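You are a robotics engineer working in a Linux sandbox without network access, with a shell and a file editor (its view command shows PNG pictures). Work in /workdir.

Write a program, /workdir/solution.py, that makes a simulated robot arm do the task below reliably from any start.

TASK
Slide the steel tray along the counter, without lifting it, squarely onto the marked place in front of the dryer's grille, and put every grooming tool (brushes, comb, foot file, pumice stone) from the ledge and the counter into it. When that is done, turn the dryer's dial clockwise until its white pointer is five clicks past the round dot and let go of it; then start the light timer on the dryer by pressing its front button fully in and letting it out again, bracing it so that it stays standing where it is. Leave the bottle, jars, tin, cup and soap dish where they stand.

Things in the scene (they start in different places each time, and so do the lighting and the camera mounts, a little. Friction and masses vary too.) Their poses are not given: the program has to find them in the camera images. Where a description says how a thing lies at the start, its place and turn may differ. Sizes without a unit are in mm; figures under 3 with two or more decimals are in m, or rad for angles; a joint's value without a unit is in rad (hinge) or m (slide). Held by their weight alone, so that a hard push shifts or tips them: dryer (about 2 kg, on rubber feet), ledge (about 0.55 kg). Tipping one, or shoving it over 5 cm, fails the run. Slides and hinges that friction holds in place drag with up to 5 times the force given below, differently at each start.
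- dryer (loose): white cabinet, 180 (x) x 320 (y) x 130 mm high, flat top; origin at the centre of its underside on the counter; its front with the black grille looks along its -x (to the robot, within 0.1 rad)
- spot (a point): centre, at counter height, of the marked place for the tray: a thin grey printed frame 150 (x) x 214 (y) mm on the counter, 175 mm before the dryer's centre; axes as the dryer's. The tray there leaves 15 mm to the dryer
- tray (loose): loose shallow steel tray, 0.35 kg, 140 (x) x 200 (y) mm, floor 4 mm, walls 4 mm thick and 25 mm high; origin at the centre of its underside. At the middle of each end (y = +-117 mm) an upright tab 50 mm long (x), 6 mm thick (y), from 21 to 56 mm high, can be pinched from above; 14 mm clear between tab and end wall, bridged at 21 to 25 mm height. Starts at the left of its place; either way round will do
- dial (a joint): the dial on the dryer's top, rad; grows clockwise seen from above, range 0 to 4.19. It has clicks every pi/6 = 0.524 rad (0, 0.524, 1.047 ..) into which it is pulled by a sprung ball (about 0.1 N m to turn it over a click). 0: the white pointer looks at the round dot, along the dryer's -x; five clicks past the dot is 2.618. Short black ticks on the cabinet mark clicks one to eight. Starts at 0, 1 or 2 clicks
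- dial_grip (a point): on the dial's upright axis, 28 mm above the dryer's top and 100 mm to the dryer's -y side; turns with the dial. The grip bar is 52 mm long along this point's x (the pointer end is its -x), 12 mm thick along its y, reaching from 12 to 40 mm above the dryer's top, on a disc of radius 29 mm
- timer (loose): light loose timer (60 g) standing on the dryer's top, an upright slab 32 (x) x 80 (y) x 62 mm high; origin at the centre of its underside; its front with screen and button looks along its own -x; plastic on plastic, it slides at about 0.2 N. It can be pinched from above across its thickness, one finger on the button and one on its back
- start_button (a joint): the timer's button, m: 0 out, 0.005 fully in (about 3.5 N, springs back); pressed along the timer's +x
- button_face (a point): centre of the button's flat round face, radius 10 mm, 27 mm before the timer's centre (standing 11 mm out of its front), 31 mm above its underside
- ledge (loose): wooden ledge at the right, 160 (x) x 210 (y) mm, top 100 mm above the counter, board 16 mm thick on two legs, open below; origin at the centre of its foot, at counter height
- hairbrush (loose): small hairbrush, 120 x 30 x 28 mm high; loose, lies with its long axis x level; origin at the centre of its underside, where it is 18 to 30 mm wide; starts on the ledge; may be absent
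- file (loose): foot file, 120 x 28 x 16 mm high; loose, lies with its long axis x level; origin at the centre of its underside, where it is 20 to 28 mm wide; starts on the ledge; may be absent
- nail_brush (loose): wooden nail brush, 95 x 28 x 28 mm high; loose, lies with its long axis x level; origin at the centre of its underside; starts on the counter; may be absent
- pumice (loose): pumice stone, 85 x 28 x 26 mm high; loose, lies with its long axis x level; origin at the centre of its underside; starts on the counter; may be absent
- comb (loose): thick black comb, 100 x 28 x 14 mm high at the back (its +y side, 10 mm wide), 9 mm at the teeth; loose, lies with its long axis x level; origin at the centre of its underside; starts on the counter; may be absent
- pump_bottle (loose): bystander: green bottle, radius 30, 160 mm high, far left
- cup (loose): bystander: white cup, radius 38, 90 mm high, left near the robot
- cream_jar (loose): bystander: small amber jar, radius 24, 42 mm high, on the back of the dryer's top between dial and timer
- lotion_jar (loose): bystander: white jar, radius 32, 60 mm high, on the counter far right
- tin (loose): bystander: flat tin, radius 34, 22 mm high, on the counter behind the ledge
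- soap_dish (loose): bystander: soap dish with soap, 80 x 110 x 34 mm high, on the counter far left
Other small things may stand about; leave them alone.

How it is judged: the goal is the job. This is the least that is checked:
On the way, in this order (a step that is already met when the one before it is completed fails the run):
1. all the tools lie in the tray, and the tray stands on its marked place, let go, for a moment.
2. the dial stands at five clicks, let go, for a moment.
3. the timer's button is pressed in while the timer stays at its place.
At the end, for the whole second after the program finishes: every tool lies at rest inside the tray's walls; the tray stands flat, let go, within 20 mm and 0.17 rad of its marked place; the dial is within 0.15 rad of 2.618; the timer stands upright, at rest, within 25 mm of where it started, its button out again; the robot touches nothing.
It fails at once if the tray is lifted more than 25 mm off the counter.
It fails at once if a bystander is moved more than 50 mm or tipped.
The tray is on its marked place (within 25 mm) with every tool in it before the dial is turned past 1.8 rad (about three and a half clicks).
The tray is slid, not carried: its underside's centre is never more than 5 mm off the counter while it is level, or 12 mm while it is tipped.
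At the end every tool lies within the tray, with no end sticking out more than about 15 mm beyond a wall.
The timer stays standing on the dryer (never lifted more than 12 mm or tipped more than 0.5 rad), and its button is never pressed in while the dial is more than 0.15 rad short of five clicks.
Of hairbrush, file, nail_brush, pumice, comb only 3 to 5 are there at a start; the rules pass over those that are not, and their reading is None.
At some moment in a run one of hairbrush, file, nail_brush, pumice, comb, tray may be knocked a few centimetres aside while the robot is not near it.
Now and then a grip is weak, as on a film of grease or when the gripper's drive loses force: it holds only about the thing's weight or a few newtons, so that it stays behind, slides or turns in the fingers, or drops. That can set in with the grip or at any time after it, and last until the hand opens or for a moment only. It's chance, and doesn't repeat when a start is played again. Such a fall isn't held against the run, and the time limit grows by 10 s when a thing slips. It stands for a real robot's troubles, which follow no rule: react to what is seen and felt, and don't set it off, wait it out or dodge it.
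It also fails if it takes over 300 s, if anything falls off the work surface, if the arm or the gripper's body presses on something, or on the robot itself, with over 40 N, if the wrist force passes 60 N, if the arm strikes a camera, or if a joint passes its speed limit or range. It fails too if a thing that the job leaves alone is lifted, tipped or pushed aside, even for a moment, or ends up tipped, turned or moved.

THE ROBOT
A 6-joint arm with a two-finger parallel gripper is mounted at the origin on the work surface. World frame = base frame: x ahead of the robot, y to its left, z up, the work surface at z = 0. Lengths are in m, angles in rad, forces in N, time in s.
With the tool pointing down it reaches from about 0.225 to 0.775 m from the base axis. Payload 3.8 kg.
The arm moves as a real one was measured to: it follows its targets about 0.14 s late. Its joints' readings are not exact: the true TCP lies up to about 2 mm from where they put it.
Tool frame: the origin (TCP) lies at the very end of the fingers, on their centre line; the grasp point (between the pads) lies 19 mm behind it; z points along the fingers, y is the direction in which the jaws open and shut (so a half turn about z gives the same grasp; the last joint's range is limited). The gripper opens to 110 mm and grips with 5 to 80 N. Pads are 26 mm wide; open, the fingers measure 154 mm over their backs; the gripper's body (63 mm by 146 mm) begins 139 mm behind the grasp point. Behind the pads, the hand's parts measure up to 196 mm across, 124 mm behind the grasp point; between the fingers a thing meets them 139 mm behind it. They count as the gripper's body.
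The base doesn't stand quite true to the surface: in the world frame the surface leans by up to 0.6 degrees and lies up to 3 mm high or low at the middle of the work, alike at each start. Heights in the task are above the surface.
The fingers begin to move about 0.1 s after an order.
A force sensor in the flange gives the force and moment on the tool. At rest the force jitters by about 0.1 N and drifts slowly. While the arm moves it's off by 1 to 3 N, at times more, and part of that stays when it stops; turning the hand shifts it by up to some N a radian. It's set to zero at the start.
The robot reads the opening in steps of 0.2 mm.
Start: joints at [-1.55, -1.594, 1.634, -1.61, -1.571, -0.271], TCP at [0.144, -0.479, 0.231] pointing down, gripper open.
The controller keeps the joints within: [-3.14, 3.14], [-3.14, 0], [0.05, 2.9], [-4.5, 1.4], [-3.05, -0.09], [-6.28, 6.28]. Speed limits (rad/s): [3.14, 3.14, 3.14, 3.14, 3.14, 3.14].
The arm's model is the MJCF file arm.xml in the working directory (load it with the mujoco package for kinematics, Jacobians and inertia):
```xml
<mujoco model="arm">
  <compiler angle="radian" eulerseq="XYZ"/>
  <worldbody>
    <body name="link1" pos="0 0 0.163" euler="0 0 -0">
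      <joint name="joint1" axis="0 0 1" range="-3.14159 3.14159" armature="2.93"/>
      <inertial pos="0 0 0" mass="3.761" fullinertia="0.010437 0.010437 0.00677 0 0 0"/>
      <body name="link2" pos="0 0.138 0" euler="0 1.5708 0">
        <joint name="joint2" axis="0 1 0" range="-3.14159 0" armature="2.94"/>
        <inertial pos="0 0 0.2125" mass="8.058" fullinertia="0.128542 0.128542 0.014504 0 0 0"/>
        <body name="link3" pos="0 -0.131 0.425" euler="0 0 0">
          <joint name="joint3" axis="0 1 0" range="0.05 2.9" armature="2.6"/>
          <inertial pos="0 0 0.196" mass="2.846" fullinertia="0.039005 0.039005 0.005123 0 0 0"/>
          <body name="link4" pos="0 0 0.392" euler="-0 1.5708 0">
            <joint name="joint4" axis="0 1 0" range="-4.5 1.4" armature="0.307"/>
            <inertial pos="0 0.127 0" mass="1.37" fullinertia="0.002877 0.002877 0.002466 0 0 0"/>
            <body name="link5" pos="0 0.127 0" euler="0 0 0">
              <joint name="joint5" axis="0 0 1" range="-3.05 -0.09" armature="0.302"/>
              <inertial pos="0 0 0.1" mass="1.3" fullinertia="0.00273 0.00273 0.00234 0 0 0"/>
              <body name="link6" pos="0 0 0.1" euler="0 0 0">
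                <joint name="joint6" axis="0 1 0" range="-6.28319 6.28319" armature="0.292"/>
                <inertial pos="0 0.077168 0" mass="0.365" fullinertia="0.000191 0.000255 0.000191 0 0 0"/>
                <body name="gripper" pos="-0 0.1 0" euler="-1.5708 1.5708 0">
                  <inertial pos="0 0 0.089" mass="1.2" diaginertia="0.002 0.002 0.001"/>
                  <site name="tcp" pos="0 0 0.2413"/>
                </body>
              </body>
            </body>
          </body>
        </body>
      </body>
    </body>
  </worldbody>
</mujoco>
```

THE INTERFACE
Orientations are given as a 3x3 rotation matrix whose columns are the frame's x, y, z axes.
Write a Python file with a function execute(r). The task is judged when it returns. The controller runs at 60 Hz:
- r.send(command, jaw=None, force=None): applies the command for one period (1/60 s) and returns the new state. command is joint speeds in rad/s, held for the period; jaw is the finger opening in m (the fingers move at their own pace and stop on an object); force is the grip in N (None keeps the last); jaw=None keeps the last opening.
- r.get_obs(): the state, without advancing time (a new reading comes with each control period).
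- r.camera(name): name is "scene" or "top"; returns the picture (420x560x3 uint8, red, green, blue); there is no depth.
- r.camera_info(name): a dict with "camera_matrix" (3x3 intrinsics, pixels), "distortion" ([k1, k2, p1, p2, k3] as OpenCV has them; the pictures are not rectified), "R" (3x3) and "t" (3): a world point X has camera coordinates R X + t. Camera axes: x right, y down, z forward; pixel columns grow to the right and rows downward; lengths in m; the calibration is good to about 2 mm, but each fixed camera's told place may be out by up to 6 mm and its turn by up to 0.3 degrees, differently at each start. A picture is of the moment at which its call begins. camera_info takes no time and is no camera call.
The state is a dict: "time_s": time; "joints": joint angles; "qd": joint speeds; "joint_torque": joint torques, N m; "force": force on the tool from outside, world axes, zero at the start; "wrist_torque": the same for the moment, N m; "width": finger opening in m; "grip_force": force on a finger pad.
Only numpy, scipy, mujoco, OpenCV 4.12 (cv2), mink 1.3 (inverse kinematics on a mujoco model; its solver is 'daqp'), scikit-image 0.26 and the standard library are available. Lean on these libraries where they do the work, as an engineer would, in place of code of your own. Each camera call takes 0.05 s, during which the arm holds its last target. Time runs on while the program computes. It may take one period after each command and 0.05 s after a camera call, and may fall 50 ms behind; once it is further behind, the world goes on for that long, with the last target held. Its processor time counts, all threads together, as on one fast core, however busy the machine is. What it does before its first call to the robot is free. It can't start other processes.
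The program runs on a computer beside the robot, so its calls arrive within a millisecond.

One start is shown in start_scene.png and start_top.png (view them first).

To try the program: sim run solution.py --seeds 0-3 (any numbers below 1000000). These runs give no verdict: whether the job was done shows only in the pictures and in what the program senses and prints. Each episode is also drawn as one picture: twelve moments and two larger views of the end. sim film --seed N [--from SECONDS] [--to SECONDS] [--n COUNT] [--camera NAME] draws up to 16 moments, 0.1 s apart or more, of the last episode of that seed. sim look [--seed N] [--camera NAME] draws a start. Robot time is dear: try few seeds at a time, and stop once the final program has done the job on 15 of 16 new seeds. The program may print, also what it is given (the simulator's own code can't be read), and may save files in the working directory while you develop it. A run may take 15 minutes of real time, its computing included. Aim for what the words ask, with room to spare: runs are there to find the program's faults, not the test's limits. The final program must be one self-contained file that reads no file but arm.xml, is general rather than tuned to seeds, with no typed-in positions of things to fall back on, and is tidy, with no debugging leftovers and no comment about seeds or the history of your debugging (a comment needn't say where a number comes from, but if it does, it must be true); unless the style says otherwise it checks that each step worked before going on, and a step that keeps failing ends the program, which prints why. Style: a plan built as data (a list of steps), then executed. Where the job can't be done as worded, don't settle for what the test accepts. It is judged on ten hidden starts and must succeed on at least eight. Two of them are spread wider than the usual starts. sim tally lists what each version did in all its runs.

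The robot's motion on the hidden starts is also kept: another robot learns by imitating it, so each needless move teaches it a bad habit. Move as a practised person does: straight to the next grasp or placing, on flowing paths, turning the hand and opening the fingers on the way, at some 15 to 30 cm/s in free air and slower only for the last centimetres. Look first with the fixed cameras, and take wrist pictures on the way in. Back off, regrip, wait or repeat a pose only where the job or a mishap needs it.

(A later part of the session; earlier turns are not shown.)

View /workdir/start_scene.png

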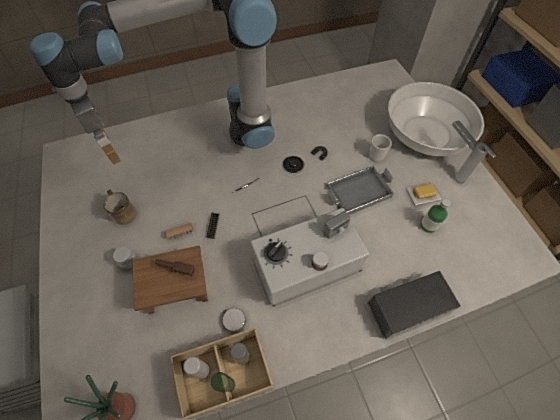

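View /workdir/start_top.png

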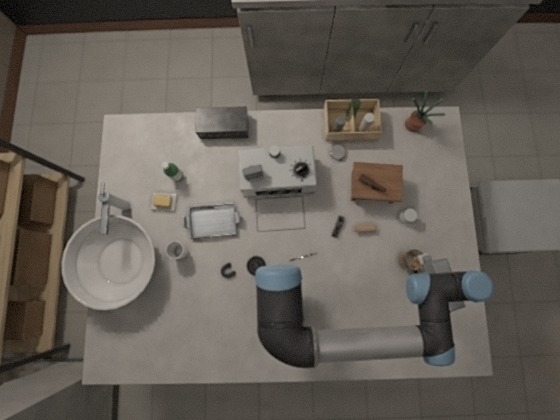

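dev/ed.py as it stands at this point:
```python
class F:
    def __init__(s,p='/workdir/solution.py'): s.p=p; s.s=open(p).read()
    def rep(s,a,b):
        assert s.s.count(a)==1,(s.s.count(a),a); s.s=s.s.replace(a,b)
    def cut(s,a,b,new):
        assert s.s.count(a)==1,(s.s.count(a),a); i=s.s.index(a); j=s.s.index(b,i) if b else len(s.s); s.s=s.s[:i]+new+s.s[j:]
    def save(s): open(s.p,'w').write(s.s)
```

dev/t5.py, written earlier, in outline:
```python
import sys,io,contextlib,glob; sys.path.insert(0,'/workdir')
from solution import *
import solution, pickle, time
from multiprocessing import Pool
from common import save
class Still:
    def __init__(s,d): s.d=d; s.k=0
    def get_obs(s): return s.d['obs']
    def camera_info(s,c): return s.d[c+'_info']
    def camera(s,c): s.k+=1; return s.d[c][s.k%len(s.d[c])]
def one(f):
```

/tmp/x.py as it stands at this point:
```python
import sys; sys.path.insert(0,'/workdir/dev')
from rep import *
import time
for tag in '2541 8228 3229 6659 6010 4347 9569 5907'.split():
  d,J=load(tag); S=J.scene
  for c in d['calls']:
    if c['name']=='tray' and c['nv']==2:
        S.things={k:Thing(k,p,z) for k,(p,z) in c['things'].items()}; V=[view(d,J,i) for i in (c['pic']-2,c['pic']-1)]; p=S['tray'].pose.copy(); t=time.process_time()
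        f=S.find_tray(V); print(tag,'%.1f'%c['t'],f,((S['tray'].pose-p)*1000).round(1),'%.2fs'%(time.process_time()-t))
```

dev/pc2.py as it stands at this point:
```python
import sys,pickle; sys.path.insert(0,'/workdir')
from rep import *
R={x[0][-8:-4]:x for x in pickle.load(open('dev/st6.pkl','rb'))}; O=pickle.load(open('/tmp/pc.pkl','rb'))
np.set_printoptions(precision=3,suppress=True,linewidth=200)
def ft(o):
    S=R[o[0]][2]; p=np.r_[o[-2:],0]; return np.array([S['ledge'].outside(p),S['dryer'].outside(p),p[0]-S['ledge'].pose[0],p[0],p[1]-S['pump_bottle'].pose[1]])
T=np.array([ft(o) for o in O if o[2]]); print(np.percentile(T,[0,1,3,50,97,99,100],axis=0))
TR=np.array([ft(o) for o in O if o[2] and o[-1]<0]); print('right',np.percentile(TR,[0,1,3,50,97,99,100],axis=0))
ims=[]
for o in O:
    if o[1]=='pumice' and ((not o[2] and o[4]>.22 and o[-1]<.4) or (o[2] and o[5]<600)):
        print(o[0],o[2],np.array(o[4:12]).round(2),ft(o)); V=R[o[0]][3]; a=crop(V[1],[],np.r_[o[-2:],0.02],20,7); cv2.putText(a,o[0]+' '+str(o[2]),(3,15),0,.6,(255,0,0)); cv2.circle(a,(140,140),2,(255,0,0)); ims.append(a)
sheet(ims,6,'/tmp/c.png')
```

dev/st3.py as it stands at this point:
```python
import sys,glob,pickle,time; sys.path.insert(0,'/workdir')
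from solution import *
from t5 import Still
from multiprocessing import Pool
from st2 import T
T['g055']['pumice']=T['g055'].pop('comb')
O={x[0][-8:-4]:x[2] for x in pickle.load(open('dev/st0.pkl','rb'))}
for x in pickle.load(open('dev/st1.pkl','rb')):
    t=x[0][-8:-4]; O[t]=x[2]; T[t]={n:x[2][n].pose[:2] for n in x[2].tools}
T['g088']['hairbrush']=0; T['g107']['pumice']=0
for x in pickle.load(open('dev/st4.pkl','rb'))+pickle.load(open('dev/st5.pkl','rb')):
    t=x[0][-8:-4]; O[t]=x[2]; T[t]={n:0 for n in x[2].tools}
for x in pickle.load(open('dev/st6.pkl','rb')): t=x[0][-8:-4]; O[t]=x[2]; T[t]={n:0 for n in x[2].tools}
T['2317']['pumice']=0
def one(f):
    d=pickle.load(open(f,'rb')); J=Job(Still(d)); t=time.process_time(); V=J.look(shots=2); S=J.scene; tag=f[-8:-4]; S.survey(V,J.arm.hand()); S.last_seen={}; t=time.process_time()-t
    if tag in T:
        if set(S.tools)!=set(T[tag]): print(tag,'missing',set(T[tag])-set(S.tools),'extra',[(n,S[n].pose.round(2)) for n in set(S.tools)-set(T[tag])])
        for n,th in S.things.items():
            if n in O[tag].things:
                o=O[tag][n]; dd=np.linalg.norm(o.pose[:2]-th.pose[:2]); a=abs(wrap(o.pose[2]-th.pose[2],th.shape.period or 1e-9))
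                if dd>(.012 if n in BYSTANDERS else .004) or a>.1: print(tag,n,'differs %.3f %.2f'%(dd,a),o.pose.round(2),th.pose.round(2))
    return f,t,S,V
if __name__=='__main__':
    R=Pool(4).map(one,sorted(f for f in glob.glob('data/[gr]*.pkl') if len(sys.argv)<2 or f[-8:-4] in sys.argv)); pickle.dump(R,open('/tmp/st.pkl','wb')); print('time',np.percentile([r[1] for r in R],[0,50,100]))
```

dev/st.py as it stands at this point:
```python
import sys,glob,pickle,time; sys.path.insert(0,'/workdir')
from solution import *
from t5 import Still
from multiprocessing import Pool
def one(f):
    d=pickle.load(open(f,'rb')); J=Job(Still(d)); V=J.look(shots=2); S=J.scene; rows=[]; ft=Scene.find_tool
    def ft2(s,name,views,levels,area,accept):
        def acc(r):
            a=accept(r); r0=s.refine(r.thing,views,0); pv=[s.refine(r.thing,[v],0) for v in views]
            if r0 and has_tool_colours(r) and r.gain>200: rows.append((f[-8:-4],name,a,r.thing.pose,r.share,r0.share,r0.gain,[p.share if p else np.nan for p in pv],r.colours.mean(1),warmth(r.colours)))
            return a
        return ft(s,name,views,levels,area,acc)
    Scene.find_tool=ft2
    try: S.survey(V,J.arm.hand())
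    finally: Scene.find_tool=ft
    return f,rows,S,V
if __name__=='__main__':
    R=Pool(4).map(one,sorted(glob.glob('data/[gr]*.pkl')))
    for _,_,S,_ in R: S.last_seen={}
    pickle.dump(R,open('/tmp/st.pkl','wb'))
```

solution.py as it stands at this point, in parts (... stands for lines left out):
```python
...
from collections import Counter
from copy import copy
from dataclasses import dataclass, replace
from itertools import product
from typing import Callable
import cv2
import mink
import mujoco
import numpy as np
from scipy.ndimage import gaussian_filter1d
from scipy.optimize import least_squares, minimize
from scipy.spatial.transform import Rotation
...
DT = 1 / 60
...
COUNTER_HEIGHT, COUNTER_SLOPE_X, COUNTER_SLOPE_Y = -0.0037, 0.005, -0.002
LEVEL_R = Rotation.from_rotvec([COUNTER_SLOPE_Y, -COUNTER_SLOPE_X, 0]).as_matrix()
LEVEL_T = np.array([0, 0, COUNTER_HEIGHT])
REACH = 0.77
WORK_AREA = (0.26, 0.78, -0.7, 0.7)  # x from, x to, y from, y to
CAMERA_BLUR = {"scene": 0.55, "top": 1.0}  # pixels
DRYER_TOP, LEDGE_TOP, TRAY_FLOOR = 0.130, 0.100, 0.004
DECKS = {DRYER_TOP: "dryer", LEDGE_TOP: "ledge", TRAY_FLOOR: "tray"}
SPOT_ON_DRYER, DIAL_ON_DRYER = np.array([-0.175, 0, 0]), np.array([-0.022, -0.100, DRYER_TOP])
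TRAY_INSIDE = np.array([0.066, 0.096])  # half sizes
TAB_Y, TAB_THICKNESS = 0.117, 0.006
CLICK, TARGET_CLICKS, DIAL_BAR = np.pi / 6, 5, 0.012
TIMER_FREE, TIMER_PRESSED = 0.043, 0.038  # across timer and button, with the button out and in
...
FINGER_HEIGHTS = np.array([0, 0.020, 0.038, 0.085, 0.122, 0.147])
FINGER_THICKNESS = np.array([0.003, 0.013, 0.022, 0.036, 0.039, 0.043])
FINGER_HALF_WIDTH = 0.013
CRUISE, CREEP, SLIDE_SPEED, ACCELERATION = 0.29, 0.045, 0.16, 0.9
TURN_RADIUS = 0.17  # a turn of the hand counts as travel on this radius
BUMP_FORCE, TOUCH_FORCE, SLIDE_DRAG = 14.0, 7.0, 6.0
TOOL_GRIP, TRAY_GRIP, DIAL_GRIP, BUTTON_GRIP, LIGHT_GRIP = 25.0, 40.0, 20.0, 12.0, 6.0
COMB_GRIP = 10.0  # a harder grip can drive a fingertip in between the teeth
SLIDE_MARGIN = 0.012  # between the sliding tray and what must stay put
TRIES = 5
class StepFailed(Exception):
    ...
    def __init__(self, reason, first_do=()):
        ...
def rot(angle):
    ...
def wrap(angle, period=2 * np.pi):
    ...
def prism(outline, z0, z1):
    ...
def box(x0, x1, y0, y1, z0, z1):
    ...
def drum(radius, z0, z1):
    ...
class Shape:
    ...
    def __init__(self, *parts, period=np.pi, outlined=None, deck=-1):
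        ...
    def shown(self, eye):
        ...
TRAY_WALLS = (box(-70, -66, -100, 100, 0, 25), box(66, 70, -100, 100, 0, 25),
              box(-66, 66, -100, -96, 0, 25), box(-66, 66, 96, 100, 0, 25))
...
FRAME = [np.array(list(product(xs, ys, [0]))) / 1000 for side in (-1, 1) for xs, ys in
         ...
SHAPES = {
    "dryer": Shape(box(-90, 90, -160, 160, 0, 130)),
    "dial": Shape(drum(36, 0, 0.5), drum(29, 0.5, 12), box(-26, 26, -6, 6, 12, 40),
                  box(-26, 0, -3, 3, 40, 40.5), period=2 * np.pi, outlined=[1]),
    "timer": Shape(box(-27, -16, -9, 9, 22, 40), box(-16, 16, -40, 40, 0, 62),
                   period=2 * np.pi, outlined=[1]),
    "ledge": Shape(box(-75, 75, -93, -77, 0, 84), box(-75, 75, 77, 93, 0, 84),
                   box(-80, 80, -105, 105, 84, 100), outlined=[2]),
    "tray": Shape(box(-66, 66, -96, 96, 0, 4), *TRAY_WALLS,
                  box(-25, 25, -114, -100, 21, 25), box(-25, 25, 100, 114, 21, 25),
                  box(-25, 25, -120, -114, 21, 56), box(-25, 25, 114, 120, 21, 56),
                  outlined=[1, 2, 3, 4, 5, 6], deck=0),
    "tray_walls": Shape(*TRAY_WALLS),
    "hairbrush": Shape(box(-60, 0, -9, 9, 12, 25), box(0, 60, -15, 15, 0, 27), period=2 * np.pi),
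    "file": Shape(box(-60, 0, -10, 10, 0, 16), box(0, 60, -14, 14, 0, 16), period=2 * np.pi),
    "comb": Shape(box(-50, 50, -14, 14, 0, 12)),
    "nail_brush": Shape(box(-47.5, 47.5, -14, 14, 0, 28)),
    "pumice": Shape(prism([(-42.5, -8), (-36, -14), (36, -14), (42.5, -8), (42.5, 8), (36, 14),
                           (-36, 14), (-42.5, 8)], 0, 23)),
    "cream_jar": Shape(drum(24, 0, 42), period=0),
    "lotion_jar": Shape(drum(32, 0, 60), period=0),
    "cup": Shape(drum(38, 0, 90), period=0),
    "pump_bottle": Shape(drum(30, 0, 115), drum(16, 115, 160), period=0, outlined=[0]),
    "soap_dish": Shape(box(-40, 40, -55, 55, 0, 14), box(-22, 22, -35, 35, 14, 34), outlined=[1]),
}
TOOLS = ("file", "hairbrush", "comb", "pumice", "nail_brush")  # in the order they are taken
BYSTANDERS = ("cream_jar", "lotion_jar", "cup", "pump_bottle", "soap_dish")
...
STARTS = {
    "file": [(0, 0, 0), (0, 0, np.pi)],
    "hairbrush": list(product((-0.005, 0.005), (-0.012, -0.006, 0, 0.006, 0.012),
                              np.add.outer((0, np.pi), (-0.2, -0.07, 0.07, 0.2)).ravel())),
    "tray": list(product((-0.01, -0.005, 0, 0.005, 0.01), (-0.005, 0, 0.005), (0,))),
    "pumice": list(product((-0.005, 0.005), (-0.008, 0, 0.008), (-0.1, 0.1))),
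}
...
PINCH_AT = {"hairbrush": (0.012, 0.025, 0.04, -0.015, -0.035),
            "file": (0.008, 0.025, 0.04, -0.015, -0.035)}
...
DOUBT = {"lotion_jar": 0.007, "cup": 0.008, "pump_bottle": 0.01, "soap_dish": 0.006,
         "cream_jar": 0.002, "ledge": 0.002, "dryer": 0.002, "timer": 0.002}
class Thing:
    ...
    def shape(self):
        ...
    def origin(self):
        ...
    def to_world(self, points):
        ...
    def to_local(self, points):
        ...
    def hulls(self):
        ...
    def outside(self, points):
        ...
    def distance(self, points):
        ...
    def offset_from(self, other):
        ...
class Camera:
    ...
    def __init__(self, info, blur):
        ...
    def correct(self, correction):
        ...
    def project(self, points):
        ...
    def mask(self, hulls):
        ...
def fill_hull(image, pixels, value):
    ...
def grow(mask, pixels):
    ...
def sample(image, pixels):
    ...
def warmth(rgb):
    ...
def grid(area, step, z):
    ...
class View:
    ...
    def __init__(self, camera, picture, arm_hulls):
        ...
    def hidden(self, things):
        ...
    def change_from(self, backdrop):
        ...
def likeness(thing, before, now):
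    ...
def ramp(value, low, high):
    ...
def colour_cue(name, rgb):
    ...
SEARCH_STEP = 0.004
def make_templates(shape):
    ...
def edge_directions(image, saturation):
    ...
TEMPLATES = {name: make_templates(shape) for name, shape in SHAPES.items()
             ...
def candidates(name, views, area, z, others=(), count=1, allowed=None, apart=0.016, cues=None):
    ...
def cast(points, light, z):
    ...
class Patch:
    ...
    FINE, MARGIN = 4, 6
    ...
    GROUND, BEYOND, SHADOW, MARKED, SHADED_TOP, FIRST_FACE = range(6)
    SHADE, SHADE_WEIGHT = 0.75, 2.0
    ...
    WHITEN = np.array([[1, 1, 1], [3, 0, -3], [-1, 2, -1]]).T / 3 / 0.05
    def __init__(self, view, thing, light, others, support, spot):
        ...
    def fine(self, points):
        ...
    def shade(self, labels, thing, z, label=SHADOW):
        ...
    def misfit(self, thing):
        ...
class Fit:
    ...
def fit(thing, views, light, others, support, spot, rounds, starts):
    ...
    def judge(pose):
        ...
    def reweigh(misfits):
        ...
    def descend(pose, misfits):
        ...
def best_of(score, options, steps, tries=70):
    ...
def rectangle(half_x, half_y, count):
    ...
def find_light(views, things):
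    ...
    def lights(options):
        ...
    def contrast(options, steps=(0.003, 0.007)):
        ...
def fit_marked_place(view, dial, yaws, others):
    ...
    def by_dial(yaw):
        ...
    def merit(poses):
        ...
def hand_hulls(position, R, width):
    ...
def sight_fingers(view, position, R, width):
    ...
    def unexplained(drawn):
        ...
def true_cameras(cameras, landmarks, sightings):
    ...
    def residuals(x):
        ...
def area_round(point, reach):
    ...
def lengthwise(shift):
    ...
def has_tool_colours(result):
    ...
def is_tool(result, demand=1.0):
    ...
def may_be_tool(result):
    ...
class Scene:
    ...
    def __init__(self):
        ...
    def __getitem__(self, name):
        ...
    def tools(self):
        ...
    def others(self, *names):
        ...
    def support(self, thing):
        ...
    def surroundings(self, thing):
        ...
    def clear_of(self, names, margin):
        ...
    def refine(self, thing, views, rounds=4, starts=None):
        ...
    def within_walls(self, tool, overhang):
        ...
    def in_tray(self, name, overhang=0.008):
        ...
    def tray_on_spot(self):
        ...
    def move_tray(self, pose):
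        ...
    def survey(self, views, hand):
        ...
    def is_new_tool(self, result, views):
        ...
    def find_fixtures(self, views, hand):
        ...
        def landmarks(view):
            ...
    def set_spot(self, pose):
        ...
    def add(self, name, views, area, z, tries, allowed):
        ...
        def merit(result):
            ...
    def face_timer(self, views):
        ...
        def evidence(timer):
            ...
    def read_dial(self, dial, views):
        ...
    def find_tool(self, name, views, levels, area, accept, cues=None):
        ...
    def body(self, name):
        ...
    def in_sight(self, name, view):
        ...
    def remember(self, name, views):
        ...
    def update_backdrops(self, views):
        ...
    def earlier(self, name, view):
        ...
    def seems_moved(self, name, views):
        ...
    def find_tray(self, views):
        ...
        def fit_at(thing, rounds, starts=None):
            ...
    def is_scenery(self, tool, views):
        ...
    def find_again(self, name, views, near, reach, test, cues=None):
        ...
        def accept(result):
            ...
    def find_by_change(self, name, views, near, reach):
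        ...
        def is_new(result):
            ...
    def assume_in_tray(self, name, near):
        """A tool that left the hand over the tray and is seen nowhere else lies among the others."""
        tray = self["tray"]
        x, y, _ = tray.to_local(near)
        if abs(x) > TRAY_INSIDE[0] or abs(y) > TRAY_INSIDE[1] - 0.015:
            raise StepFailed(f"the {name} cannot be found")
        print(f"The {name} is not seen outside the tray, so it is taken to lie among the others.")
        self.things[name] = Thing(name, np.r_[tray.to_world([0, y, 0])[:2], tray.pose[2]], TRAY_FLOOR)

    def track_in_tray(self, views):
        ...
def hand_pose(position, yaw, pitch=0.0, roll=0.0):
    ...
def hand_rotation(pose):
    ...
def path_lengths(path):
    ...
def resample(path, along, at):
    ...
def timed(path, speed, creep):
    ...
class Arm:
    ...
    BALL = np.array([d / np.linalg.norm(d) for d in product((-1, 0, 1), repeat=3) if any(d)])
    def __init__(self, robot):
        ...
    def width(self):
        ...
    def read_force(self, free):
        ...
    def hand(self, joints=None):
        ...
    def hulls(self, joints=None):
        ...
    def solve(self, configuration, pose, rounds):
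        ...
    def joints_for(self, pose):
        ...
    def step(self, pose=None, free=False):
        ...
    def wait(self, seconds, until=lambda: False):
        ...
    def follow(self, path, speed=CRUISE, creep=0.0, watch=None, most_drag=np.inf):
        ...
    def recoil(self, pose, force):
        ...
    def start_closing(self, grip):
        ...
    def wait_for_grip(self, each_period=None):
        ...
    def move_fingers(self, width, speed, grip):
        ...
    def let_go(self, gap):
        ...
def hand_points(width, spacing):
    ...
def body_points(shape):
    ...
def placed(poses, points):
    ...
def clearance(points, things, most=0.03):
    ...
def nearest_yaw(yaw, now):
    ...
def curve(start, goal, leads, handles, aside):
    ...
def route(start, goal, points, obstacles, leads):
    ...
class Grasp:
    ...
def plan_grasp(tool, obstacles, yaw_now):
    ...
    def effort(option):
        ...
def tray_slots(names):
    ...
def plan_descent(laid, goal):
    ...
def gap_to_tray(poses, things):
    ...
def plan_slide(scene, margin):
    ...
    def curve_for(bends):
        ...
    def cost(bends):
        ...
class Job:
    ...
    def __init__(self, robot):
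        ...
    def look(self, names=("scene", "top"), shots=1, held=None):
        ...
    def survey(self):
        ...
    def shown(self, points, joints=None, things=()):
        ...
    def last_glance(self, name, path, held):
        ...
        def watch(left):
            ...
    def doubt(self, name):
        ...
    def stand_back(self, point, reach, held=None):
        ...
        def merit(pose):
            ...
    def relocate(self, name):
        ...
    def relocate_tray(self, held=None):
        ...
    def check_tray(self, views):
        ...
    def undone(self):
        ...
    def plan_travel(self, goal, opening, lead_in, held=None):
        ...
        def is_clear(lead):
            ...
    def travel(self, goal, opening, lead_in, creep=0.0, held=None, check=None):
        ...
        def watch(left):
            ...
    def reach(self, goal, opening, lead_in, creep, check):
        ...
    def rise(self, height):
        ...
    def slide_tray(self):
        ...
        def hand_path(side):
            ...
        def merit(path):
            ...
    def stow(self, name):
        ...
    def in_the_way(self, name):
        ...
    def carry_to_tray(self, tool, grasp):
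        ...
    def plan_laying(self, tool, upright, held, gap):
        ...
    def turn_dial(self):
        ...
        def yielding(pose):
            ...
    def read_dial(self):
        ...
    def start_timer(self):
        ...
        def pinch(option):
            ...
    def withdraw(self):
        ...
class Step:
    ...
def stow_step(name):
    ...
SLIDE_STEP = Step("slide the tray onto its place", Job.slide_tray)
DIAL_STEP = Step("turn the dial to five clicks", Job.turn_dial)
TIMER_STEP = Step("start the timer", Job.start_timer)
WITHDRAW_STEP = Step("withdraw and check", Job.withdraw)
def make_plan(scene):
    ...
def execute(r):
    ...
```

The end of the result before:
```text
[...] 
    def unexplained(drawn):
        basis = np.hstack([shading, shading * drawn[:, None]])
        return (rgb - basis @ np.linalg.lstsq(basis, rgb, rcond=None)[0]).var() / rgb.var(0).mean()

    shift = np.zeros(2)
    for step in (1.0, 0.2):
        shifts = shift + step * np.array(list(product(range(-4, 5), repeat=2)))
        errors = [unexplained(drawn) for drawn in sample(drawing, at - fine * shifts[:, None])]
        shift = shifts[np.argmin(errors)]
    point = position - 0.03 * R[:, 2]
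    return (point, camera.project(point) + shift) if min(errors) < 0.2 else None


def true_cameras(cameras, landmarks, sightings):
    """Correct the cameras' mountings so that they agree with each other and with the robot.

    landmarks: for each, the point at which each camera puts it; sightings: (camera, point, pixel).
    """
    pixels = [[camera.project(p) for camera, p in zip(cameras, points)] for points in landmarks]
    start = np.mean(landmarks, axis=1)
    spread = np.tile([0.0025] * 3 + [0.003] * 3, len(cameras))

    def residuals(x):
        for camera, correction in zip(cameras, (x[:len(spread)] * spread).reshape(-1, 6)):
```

```bash
cd /workdir; export OPENBLAS_NUM_THREADS=1 OMP_NUM_THREADS=1 PYTHONUNBUFFERED=1
cd dev; python - <<'E'
from ed import F
f=F()
f.rep('"""A tool that left the hand over the tray and is seen nowhere else lies among the others."""','"""A tool that left the hand over the tray and is seen nowhere else is in the tray."""')
f.rep('''        self.things[name] = Thing(name, np.r_[tray.to_world([0, y, 0])[:2], tray.pose[2]], TRAY_FLOOR)
''','''        pose = np.r_[tray.to_world([0, y, 0])[:2], tray.pose[2]]
        self.things[name] = Thing(name, pose, TRAY_FLOOR)
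''')
f.save()
E
cd ..
python - <<'E'
import sys,pickle; sys.path[:0]=['/workdir','/workdir/dev']
from solution import *
R=pickle.load(open('dev/st6.pkl','rb'))
pickle.dump({x[0][-8:-4]:(list(x[2].tools),{n:(t.pose,t.z) for n,t in x[2].things.items()}) for x in R},open('dev/ref.pkl','wb')); print(len(R))
E
cat > dev/st7.py <<'E'
import sys,glob,pickle,time; sys.path.insert(0,'/workdir')
from solution import *
from t5 import Still
from multiprocessing import Pool
REF=pickle.load(open('dev/ref.pkl','rb'))
def one(f):
    d=pickle.load(open(f,'rb')); J=Job(Still(d)); t=time.process_time(); V=J.look(shots=2); S=J.scene; tag=f[-8:-4]
    try: S.survey(V,J.arm.hand())
    except StepFailed as e: print(tag,'FAIL',e); return 0
    t=time.process_time()-t
    if tag in REF:
        T,O=REF[tag]
        if set(S.tools)!=set(T): print(tag,'missing',set(T)-set(S.tools),'extra',[(n,S[n].pose.round(2)) for n in set(S.tools)-set(T)])
        for n,th in S.things.items():
            if n in O:
                o=O[n][0]; dd=np.linalg.norm(o[:2]-th.pose[:2]); a=abs(wrap(o[2]-th.pose[2],th.shape.period or 1e-9))
                if dd>(.012 if n in BYSTANDERS else .004) or a>.1: print(tag,n,'differs %.3f %.2f'%(dd,a),o.round(2),th.pose.round(2))
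    else: print(tag,'new',list(S.tools))
    return t
if __name__=='__main__':
    R=Pool(4,maxtasksperchild=10).map(one,sorted(f for f in glob.glob('data/[gr]*.pkl') if len(sys.argv)<2 or f[-8:-4] in sys.argv),1); print(len(R),'time',np.percentile(R,[0,50,100]))
E
timeout 3000 python dev/st7.py
```

```bash
cd /workdir; sed -n 700,1110p solution.py
```

```bash
cd /workdir; sed -n 1110,1560p solution.py
```

```bash
cd /workdir; sed -n 1560,2000p solution.py
```

```text
179
2317 missing set() extra [('pumice', array([ 0.41, -0.34,  1.5 ]))]
179 time [3.08576031 4.78725528 6.38572777]
```

```text
        for camera, correction in zip(cameras, (x[:len(spread)] * spread).reshape(-1, 6)):
            camera.correct(correction)
        points = start + x[len(spread):].reshape(-1, 3) * 0.001
        seen = np.stack([camera.project(points) for camera in cameras], axis=1)
        return np.concatenate([x[:len(spread)], (points - start)[:, 2] / 0.001,
                               (seen - pixels).ravel() / 0.3,
                               *[(c.project(p) - pixel) / 0.45 for c, p, pixel in sightings]])

    x = least_squares(residuals, np.zeros(len(spread) + start.size), loss="soft_l1", f_scale=2).x
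    residuals(x)


# ------------------------------------------------------------------------------------- the scene

def area_round(point, reach):
    return point[0] - reach, point[0] + reach, point[1] - reach, point[1] + reach


def lengthwise(shift):
    """Starts for a fit: in place, and shifted both ways along the thing."""
    return [(0, 0, 0), (-shift, 0, 0), (shift, 0, 0)]


def has_tool_colours(result):
    light, warm = result.colours.mean(1), warmth(result.colours)
    return {
        "file": light[0] > 1.2 * light[-1] and warm.max() < 0.08,
        "hairbrush": light.max() < 0.8 and warm.min() > 0.04,
        "comb": result.lightness < 0.56 and warm[0] < 0.06,
        "nail_brush": light[0] > 0.45 and warm[0] > 0.06,
        "pumice": result.lightness > 0.38 and light[0] < 1.0 and warm[0] < 0.05,
    }[result.thing.name]


def is_tool(result, demand=1.0):
    """Whether a fit is good enough to prove that a tool is there; demand scales the proof asked."""
    least_share, least_gain, most_rest = {
        "file": (0.3, 600, 1.6), "hairbrush": (0.27, 380, 1.6), "comb": (0.36, 450, 1.35),
        "nail_brush": (0.3, 250, 1.5), "pumice": (0.36, 245, 1.1)}[result.thing.name]
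    return (result.share > demand * least_share and result.gain > demand ** 2 * least_gain
            and has_tool_colours(result) and (result.rest < most_rest or result.share > 0.52))


def may_be_tool(result):
    """Whether a fit will do for a tool that is known to be near."""
    return result.share > 0.25 and result.gain > 250 and has_tool_colours(result)


class Scene:
    """What is known of the things on the counter."""

    def __init__(self):
        self.things = {}
        self.spot = self.light = self.clicks = self.first_views = self.first_places = None
        self.last_seen = {}  # (name, camera): the thing's pose, and a view that shows it there
        self.backdrops = {}  # camera: the scene without the arm, as it was at the last grasp

    def __getitem__(self, name):
        return self.things[name]

    @property
    def tools(self):
        return [name for name in TOOLS if name in self.things]

    def others(self, *names):
        return [thing for name, thing in self.things.items() if name not in names]

    def support(self, thing):
        """What a thing stands on; None for the counter."""
        return self.things.get(DECKS.get(thing.z))

    def surroundings(self, thing):
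        """The things that may hide or shade a thing."""
        support = self.support(thing)
        walls = [replace(support, name="tray_walls")] if thing.z == TRAY_FLOOR else []
        return self.others(thing.name, support and support.name) + walls

    def clear_of(self, names, margin):
        return lambda points: np.all([self[name].outside(points) > margin
                                      for name in names if name in self.things], axis=0)

    def refine(self, thing, views, rounds=4, starts=None):
        return fit(thing, views, self.light, self.surroundings(thing), self.support(thing),
                   self.spot, rounds, starts or [(0, 0, 0)])

    def within_walls(self, tool, overhang):
        corners = self["tray"].to_local(tool.to_world(tool.shape.corners))
        return bool(np.all(np.abs(corners[:, :2]) < SHAPES["tray_walls"].half + overhang))

    def in_tray(self, name, overhang=0.008):
        return (name in self.things and self[name].z == TRAY_FLOOR
                and self.within_walls(self[name], overhang))

    def tray_on_spot(self):
        distance, angle = self["tray"].offset_from(self.spot)
        return distance < 0.011 and angle < 0.08

    def move_tray(self, pose):
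        """Note a new pose of the tray; the tools in it go along."""
        old, new = self["tray"], replace(self["tray"], pose=np.array(pose))
        turn = wrap(new.pose[2] - old.pose[2], np.pi)
        new.pose[2] = old.pose[2] + turn
        self.things = {**self.things, "tray": new}
        for tool in (self[name] for name in self.tools if self[name].z == TRAY_FLOOR):
            place = new.to_world(old.to_local(tool.origin))
            self.things[tool.name] = replace(tool, pose=np.r_[place[:2], tool.pose[2] + turn])

    # The first look

    def survey(self, views, hand):
        """Find everything, from one pair of views. hand: the fingers' place, turn and opening."""
        self.find_fixtures(views, hand)
        dryer, ledge = self["dryer"], self["ledge"]
        x0, x1, y0, y1 = WORK_AREA
        left = (x0, x1, self.spot.pose[1] + 0.08, y1)
        for name, area in (("pump_bottle", left), ("soap_dish", left),
                           ("cup", (0.12, 0.5, 0.17, y1))):
            self.add(name, views, area, 0.0, 1, self.clear_of(list(self.things), 0.02))
        self.light = find_light(views, [dryer, ledge, self["pump_bottle"], self["cup"]])
        self.things["tray"] = self.refine(self["tray"], views, 3, STARTS["tray"]).thing
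        dial = self.refine(self["dial"], views, 2).thing
        self.clicks, self.things["dial"] = self.read_dial(dial, views)
        for name in ("timer", "cream_jar"):
            free = self.clear_of(["dial", "timer"], 0.015)
            self.add(name, views, area_round(dryer.pose, 0.17), DRYER_TOP, 3,
                     lambda points: free(points) & (dryer.outside(points) < -0.01))
        self.face_timer(views)
        for name in ("file", "hairbrush", "comb", "nail_brush", "lotion_jar", "pumice"):
            if name == "lotion_jar":
                self.add(name, views, (x0, x1 - 0.1, y0, ledge.pose[1] + 0.05), 0.0, 5,
                         self.clear_of(list(self.things), 0.025))
                continue
            level = LEDGE_TOP if name in ("file", "hairbrush") else 0.0
            area = (x0, x1 - 0.06, y0 + 0.12, self["pump_bottle"].pose[1] + 0.025)
            found = self.find_tool(name, views, [level], area,
                                   lambda result: self.is_new_tool(result, views))
            if found:
                self.things[name] = found
        self.first_views, self.first_places = views, dict(self.things)
        self.update_backdrops(views)
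        for name in ("tray", *self.tools):
            self.remember(name, views)

    def is_new_tool(self, result, views):
        """Whether a fit proves a tool, and cannot as well be a shadow, a rim or another tool."""
        tool = result.thing
        if tool.z == LEDGE_TOP:
            return is_tool(result) and self["ledge"].outside(tool.origin) < -0.01
        # A tool that the dryer or the ledge hides from the slanting camera leaves less proof.
        outline = views[0].camera.mask(tool.hulls())
        half_hidden = ((outline > views[0].hidden(self.others())).sum() < 0.45 * outline.sum()
                       and self["ledge"].outside(tool.origin) > 0.02
                       and self["dryer"].outside(tool.origin) > 0.045)
        demand = 0.65 if half_hidden else 1.13 if tool.name == "pumice" else 1.0
        if not (is_tool(result, demand) and tool.pose[0] > WORK_AREA[0] - 0.01
                and self.clear_of(["dryer", *BYSTANDERS], 0.025)(tool.origin)
                and self.clear_of(["ledge", "tray"], 0.005)(tool.origin)):
            return False
        if tool.name == "comb":
            rival = self.refine(replace(tool, name="pumice"), views, 2, STARTS["pumice"])
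            return not rival or result.lightness * result.rest < 0.46 * rival.rest
        if tool.name == "pumice":  # unlike a streak of shadow, it has two ends
            shifted = self.refine(tool, views, 0, lengthwise(0.015)[1:])
            ends = 1 - shifted.gain / result.gain if shifted else 0
            return result.share + ends > (0.38 if half_hidden else 0.62)
        return True

    def find_fixtures(self, views, hand):
        """Find the dial, tray, marked place, dryer and ledge, and true the cameras on them."""
        scene, top = views
        x0, x1, y0, y1 = WORK_AREA
        dial = candidates("dial", views, (0.45, x1, -0.35, 0.2), DRYER_TOP)[0][1]
        tray = candidates("tray", views, (x0, x1, dial.pose[1], y1), 0.0,
                          allowed=lambda points: dial.distance(points) > 0.15)[0][1]
        yaws = np.arange(-0.24, 0.241, 0.015)
        self.set_spot(fit_marked_place(top, dial, yaws, [tray]))
        ledge = candidates("ledge", views, (x0, x1, y0, self.spot.pose[1] - 0.15), 0.0)[0][1]
        dryer = self["dryer"]
        bottle = candidates("pump_bottle", views, (x0, x1, self.spot.pose[1], y1), 0.0)[0][1]
        self.light = find_light(views, [dryer, ledge, bottle])
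        dial = self.read_dial(self.refine(dial, [top], 2).thing, [top])[1]
        yaws = dryer.pose[2] + np.arange(-0.045, 0.046, 0.015)

        def landmarks(view):
            seen = self.refine(dial, [view], 5).thing
            frame = Thing("tray", fit_marked_place(view, seen, yaws, [dryer, tray]))
            return [frame.to_world([-0.075, -0.107, 0]), frame.to_world([-0.075, 0, 0]),
                    seen.to_world([0, 0, 0.01]),
                    self.refine(ledge, [view]).thing.to_world([0, 0, LEDGE_TOP])]

        fingers = sight_fingers(scene, *hand)
        true_cameras([scene.camera, top.camera], np.stack([landmarks(v) for v in views], axis=1),
                     [(scene.camera, *fingers)] if fingers else [])
        self.things["dial"] = self.read_dial(self.refine(dial, views).thing, views)[1]
        self.set_spot(fit_marked_place(top, self["dial"], yaws, [dryer, tray]))
        self.things["ledge"] = self.refine(ledge, views, 3).thing
        self.things["tray"] = self.refine(tray, views, 1).thing

    def set_spot(self, pose):
        self.spot = Thing("tray", pose)
        centre = self.spot.to_world(-SPOT_ON_DRYER)
        self.things["dryer"] = Thing("dryer", np.r_[centre[:2], pose[2]])

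    def add(self, name, views, area, z, tries, allowed):
        """Find a thing that is sure to be there."""
        others = self.surroundings(Thing(name, np.zeros(3), z))
        fits = [self.refine(thing, views, 1)
                for _, thing in candidates(name, views, area, z, others, tries, allowed)]
        if not any(fits):
            raise StepFailed(f"the {name} cannot be seen")

        def merit(result):
            """The white jar is told from the tools round it by a top as light as the counter."""
            return result.share + (min(result.lightness, 0.95) if name == "lotion_jar" else 0)

        best = max(filter(None, fits), key=merit).thing
        self.things[name] = self.refine(best, views, 4 if name == "timer" else 1).thing

    def face_timer(self, views):
        """Turn the timer's pose so that its front is the side on which the button shows."""
        profile = [(-0.019, 0.04), (-0.022, 0.04), (-0.026, 0.04), (-0.027, 0.033), (-0.027, 0.026)]
        rows = np.array([[(x, y + side, z) for side in (-0.016, 0, 0.016)]
                         for x, z in profile for y in (-0.004, 0, 0.004)])

        def evidence(timer):
            total = 0
            for view in views:
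                towards_eye = timer.to_local(view.camera.eye) - rows.mean((0, 1))
                facing = -towards_eye[0] / towards_eye[2]
                if facing > -0.25:
                    light = sample(view.rgb, view.camera.project(timer.to_world(rows))).mean(-1)
                    left, button, right = np.log(light + 0.01).T
                    bump = np.maximum(button - np.maximum(left, right),
                                      (np.minimum(left, right) - button) / 2).clip(0)
                    total += np.sort(bump)[-3:].mean() - 0.11 * ramp(facing, 0, 0.25)
            return total

        options = [replace(self["timer"], pose=self["timer"].pose + [0, 0, k]) for k in (0, np.pi)]
        self.things["timer"] = self.refine(max(options, key=evidence), views, 2).thing

    def read_dial(self, dial, views):
        """(clicks, dial): the click at which the white pointer stands; None if it is hidden."""
        options = [replace(dial, pose=np.r_[dial.pose[:2], self.spot.pose[2] - clicks * CLICK])
                   for clicks in range(9)]
        pointer = [(x, 0, 0.04) for x in np.linspace(-0.021, -0.002, 6)]
        shifts = np.array(list(product(*[np.linspace(-0.003, 0.003, 5)] * 2, [0])))
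        lines = np.vstack([option.to_world(pointer) + shifts[:, None] for option in options])
        views = [view for view in views if not sample(view.arm, view.camera.project(lines)).any()]
        if not views:
            return None, dial
        whiteness = sum(sample(view.rgb, view.camera.project(lines)).mean(-1).min(1)
                        .reshape(len(options), -1).max(1) for view in views)
        clicks = int(whiteness.argmax())
        return clicks, options[clicks]

    def find_tool(self, name, views, levels, area, accept, cues=None):
        """The best acceptable fit of a tool on some levels (heights of supports), or None."""
        rough = []
        for z in levels:
            probe = Thing(name, np.zeros(3), z)
            support, others = self.support(probe), self.surroundings(probe)
            if support:
                where = area_round(support.pose, support.shape.radius)
                allowed = lambda points: support.outside(points) < 0
            else:
                free = self.clear_of([t.name for t in others if t.name != "ledge"], 0.005)
                where = area
                allowed = lambda points: free(points) & (np.linalg.norm(points, axis=-1) < REACH)
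            rough += candidates(name, views, where, z, others, 7, allowed,
                                0.02 if cues else 0.06, cues)
        best, starts = None, STARTS.get(name)
        for score, thing in sorted(rough, key=lambda option: -option[0]):
            if score < (0.3 if cues else 0.36) or (best and best.share > 0.5 and best.gain > 600):
                break
            result = self.refine(thing, views, 1, starts)
            if not result or result.gain < (50 if cues else 80):
                continue
            result = self.refine(result.thing, views, 3, starts if result.share < 0.45 else None)
            result = result and self.refine(result.thing, views, 2, lengthwise(0.008))
            if result and (not best or result.gain > best.gain) and accept(result):
                best = result
        return best and best.thing

    # Later looks

    def body(self, name):
        """The part of a thing by which it is recognised: of the tray, that is its walls."""
        return replace(self[name], name="tray_walls") if name == "tray" else self[name]

    def in_sight(self, name, view):
        """The share of a thing that the arm does not hide."""
        outline = view.camera.mask(self.body(name).hulls())
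        return (outline > view.arm).sum() / max(outline.sum(), 1)

    def remember(self, name, views):
        """Keep the views that show most of a thing, to compare later ones with."""
        for view in views:
            if self.in_sight(name, view) > (0.75 if self.earlier(name, view) else 0.5):
                self.last_seen[name, view.camera] = self[name].pose.copy(), view

    def update_backdrops(self, views):
        for view in views:
            before = self.backdrops.get(view.camera, view.rgb)
            self.backdrops[view.camera] = np.where(view.arm[..., None], before, view.rgb)

    def earlier(self, name, view):
        """An earlier view from the same camera that shows a thing at its present pose, or None."""
        pose, before = self.last_seen.get((name, view.camera), (None, None))
        return before if np.array_equal(pose, self[name].pose) else None

    def seems_moved(self, name, views):
        """A quick test whether a thing has left its place; False if the views do not show it."""
        thing = self[name]
        if thing.z == TRAY_FLOOR:
            return False  # track_in_tray follows the tools in the tray
        matches = [likeness(self.body(name), self.earlier(name, view), view)
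                   for view in views if self.earlier(name, view)]
        matches = [match for match in matches if match is not None]
        if matches and (name == "tray" or not 0.3 < np.mean(matches) < 0.68):
            moved = np.mean(matches) < 0.6
        else:
            result = self.refine(thing, views, 1)
            if not result or result.visible < 0.45:
                return False
            moved = result.share < 0.2 or result.thing.offset_from(thing)[0] > 0.0065
        if not moved:
            self.remember(name, views)
        return moved

    def find_tray(self, views):
        """Look for the tray near where it was; whether it is seen well."""
        tray = self["tray"]
        others = [thing for thing in self.others("tray") if thing.z != TRAY_FLOOR]
        rough = candidates("tray", views, area_round(tray.pose, 0.09), 0.0, others, 2)

        def fit_at(thing, rounds, starts=None):
            trial = copy(self)
            trial.move_tray(thing.pose)
            return trial.refine(trial["tray"], views, rounds, starts)

        fits = [fit_at(thing, 1) for thing in [tray] + [thing for _, thing in rough]]
        best = max(filter(None, fits), key=lambda result: result.share, default=None)
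        best = best and fit_at(best.thing, 3, STARTS["tray"])
        if not best or best.share < 0.15 or best.visible < 0.45:
            return False
        distance, angle = best.thing.offset_from(tray)
        if distance > 0.006 or angle > 0.05:
            self.move_tray(best.thing.pose)
        self.remember("tray", views)
        return True

    def is_scenery(self, tool, views):
        """Whether a place looks as it did at first, when the tool lay elsewhere."""
        if tool.offset_from(self.first_places[tool.name])[0] < 0.02:
            return False
        matches = [likeness(tool, first, view) for first, view in zip(self.first_views, views)]
        return min((match for match in matches if match is not None), default=0) > 0.75

    def find_again(self, name, views, near, reach, test, cues=None):
        """Look for a fit of a tool near a point that passes a test; whether there is one."""
        def accept(result):
            tool = result.thing
            if tool.z == TRAY_FLOOR and not cues and not self.within_walls(tool, 0.012):
                return False  # by its looks alone, a tab can pass for a tool across the wall
            return (np.linalg.norm(tool.pose[:2] - near[:2]) < reach * 1.4 and result.visible > 0.55
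                    and test(result) and not self.is_scenery(tool, views))

        levels = [0.0] + [z for z, deck in DECKS.items()
                          if self[deck].outside(near) < reach and (deck != "dryer" or cues)]
        found = self.find_tool(name, views, levels, area_round(near, reach), accept, cues)
        if found:
            self.things[name] = found
            self.remember(name, views)
        return bool(found)

    def find_by_change(self, name, views, near, reach):
        """Look for a tool that may be turned over or hard to see, where the picture has changed."""
        cues = {view: view.change_from(self.backdrops[view.camera]) for view in views}

        def is_new(result):
            tool = result.thing
            seen = [cue[view.camera.mask(tool.hulls()) > view.hidden(self.surroundings(tool))]
                    for view, cue in cues.items()]
            changed = min((pixels.mean() for pixels in seen if len(pixels) > 40), default=0)
            return result.share > 0.13 and result.gain > 90 and changed > 0.28

        return self.find_again(name, views, near, reach, is_new, cues)

    def assume_in_tray(self, name, near):
        """A tool that left the hand over the tray and is seen nowhere else is in the tray."""
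        tray = self["tray"]
        x, y, _ = tray.to_local(near)
        if abs(x) > TRAY_INSIDE[0] or abs(y) > TRAY_INSIDE[1] - 0.015:
            raise StepFailed(f"the {name} cannot be found")
        print(f"The {name} is not seen outside the tray, so it is taken to lie among the others.")
        pose = np.r_[tray.to_world([0, y, 0])[:2], tray.pose[2]]
        self.things[name] = Thing(name, pose, TRAY_FLOOR)

    def track_in_tray(self, views):
        """Update the poses of the tools in the tray that clearly are not where they were laid."""
        for tool in [self[name] for name in self.tools if self[name].z == TRAY_FLOOR]:
            result = self.refine(tool, views, 1, lengthwise(0.024))
            if not result or result.visible < 0.45:
                continue
            if result.share < 0.05 or not has_tool_colours(result):
                if not self.find_by_change(tool.name, views, tool.origin, 0.04):
                    self.find_again(tool.name, views, tool.origin, 0.07, is_tool)
            elif result.share > 0.45 and result.thing.offset_from(tool)[0] > 0.019:
                self.things[tool.name] = result.thing
```

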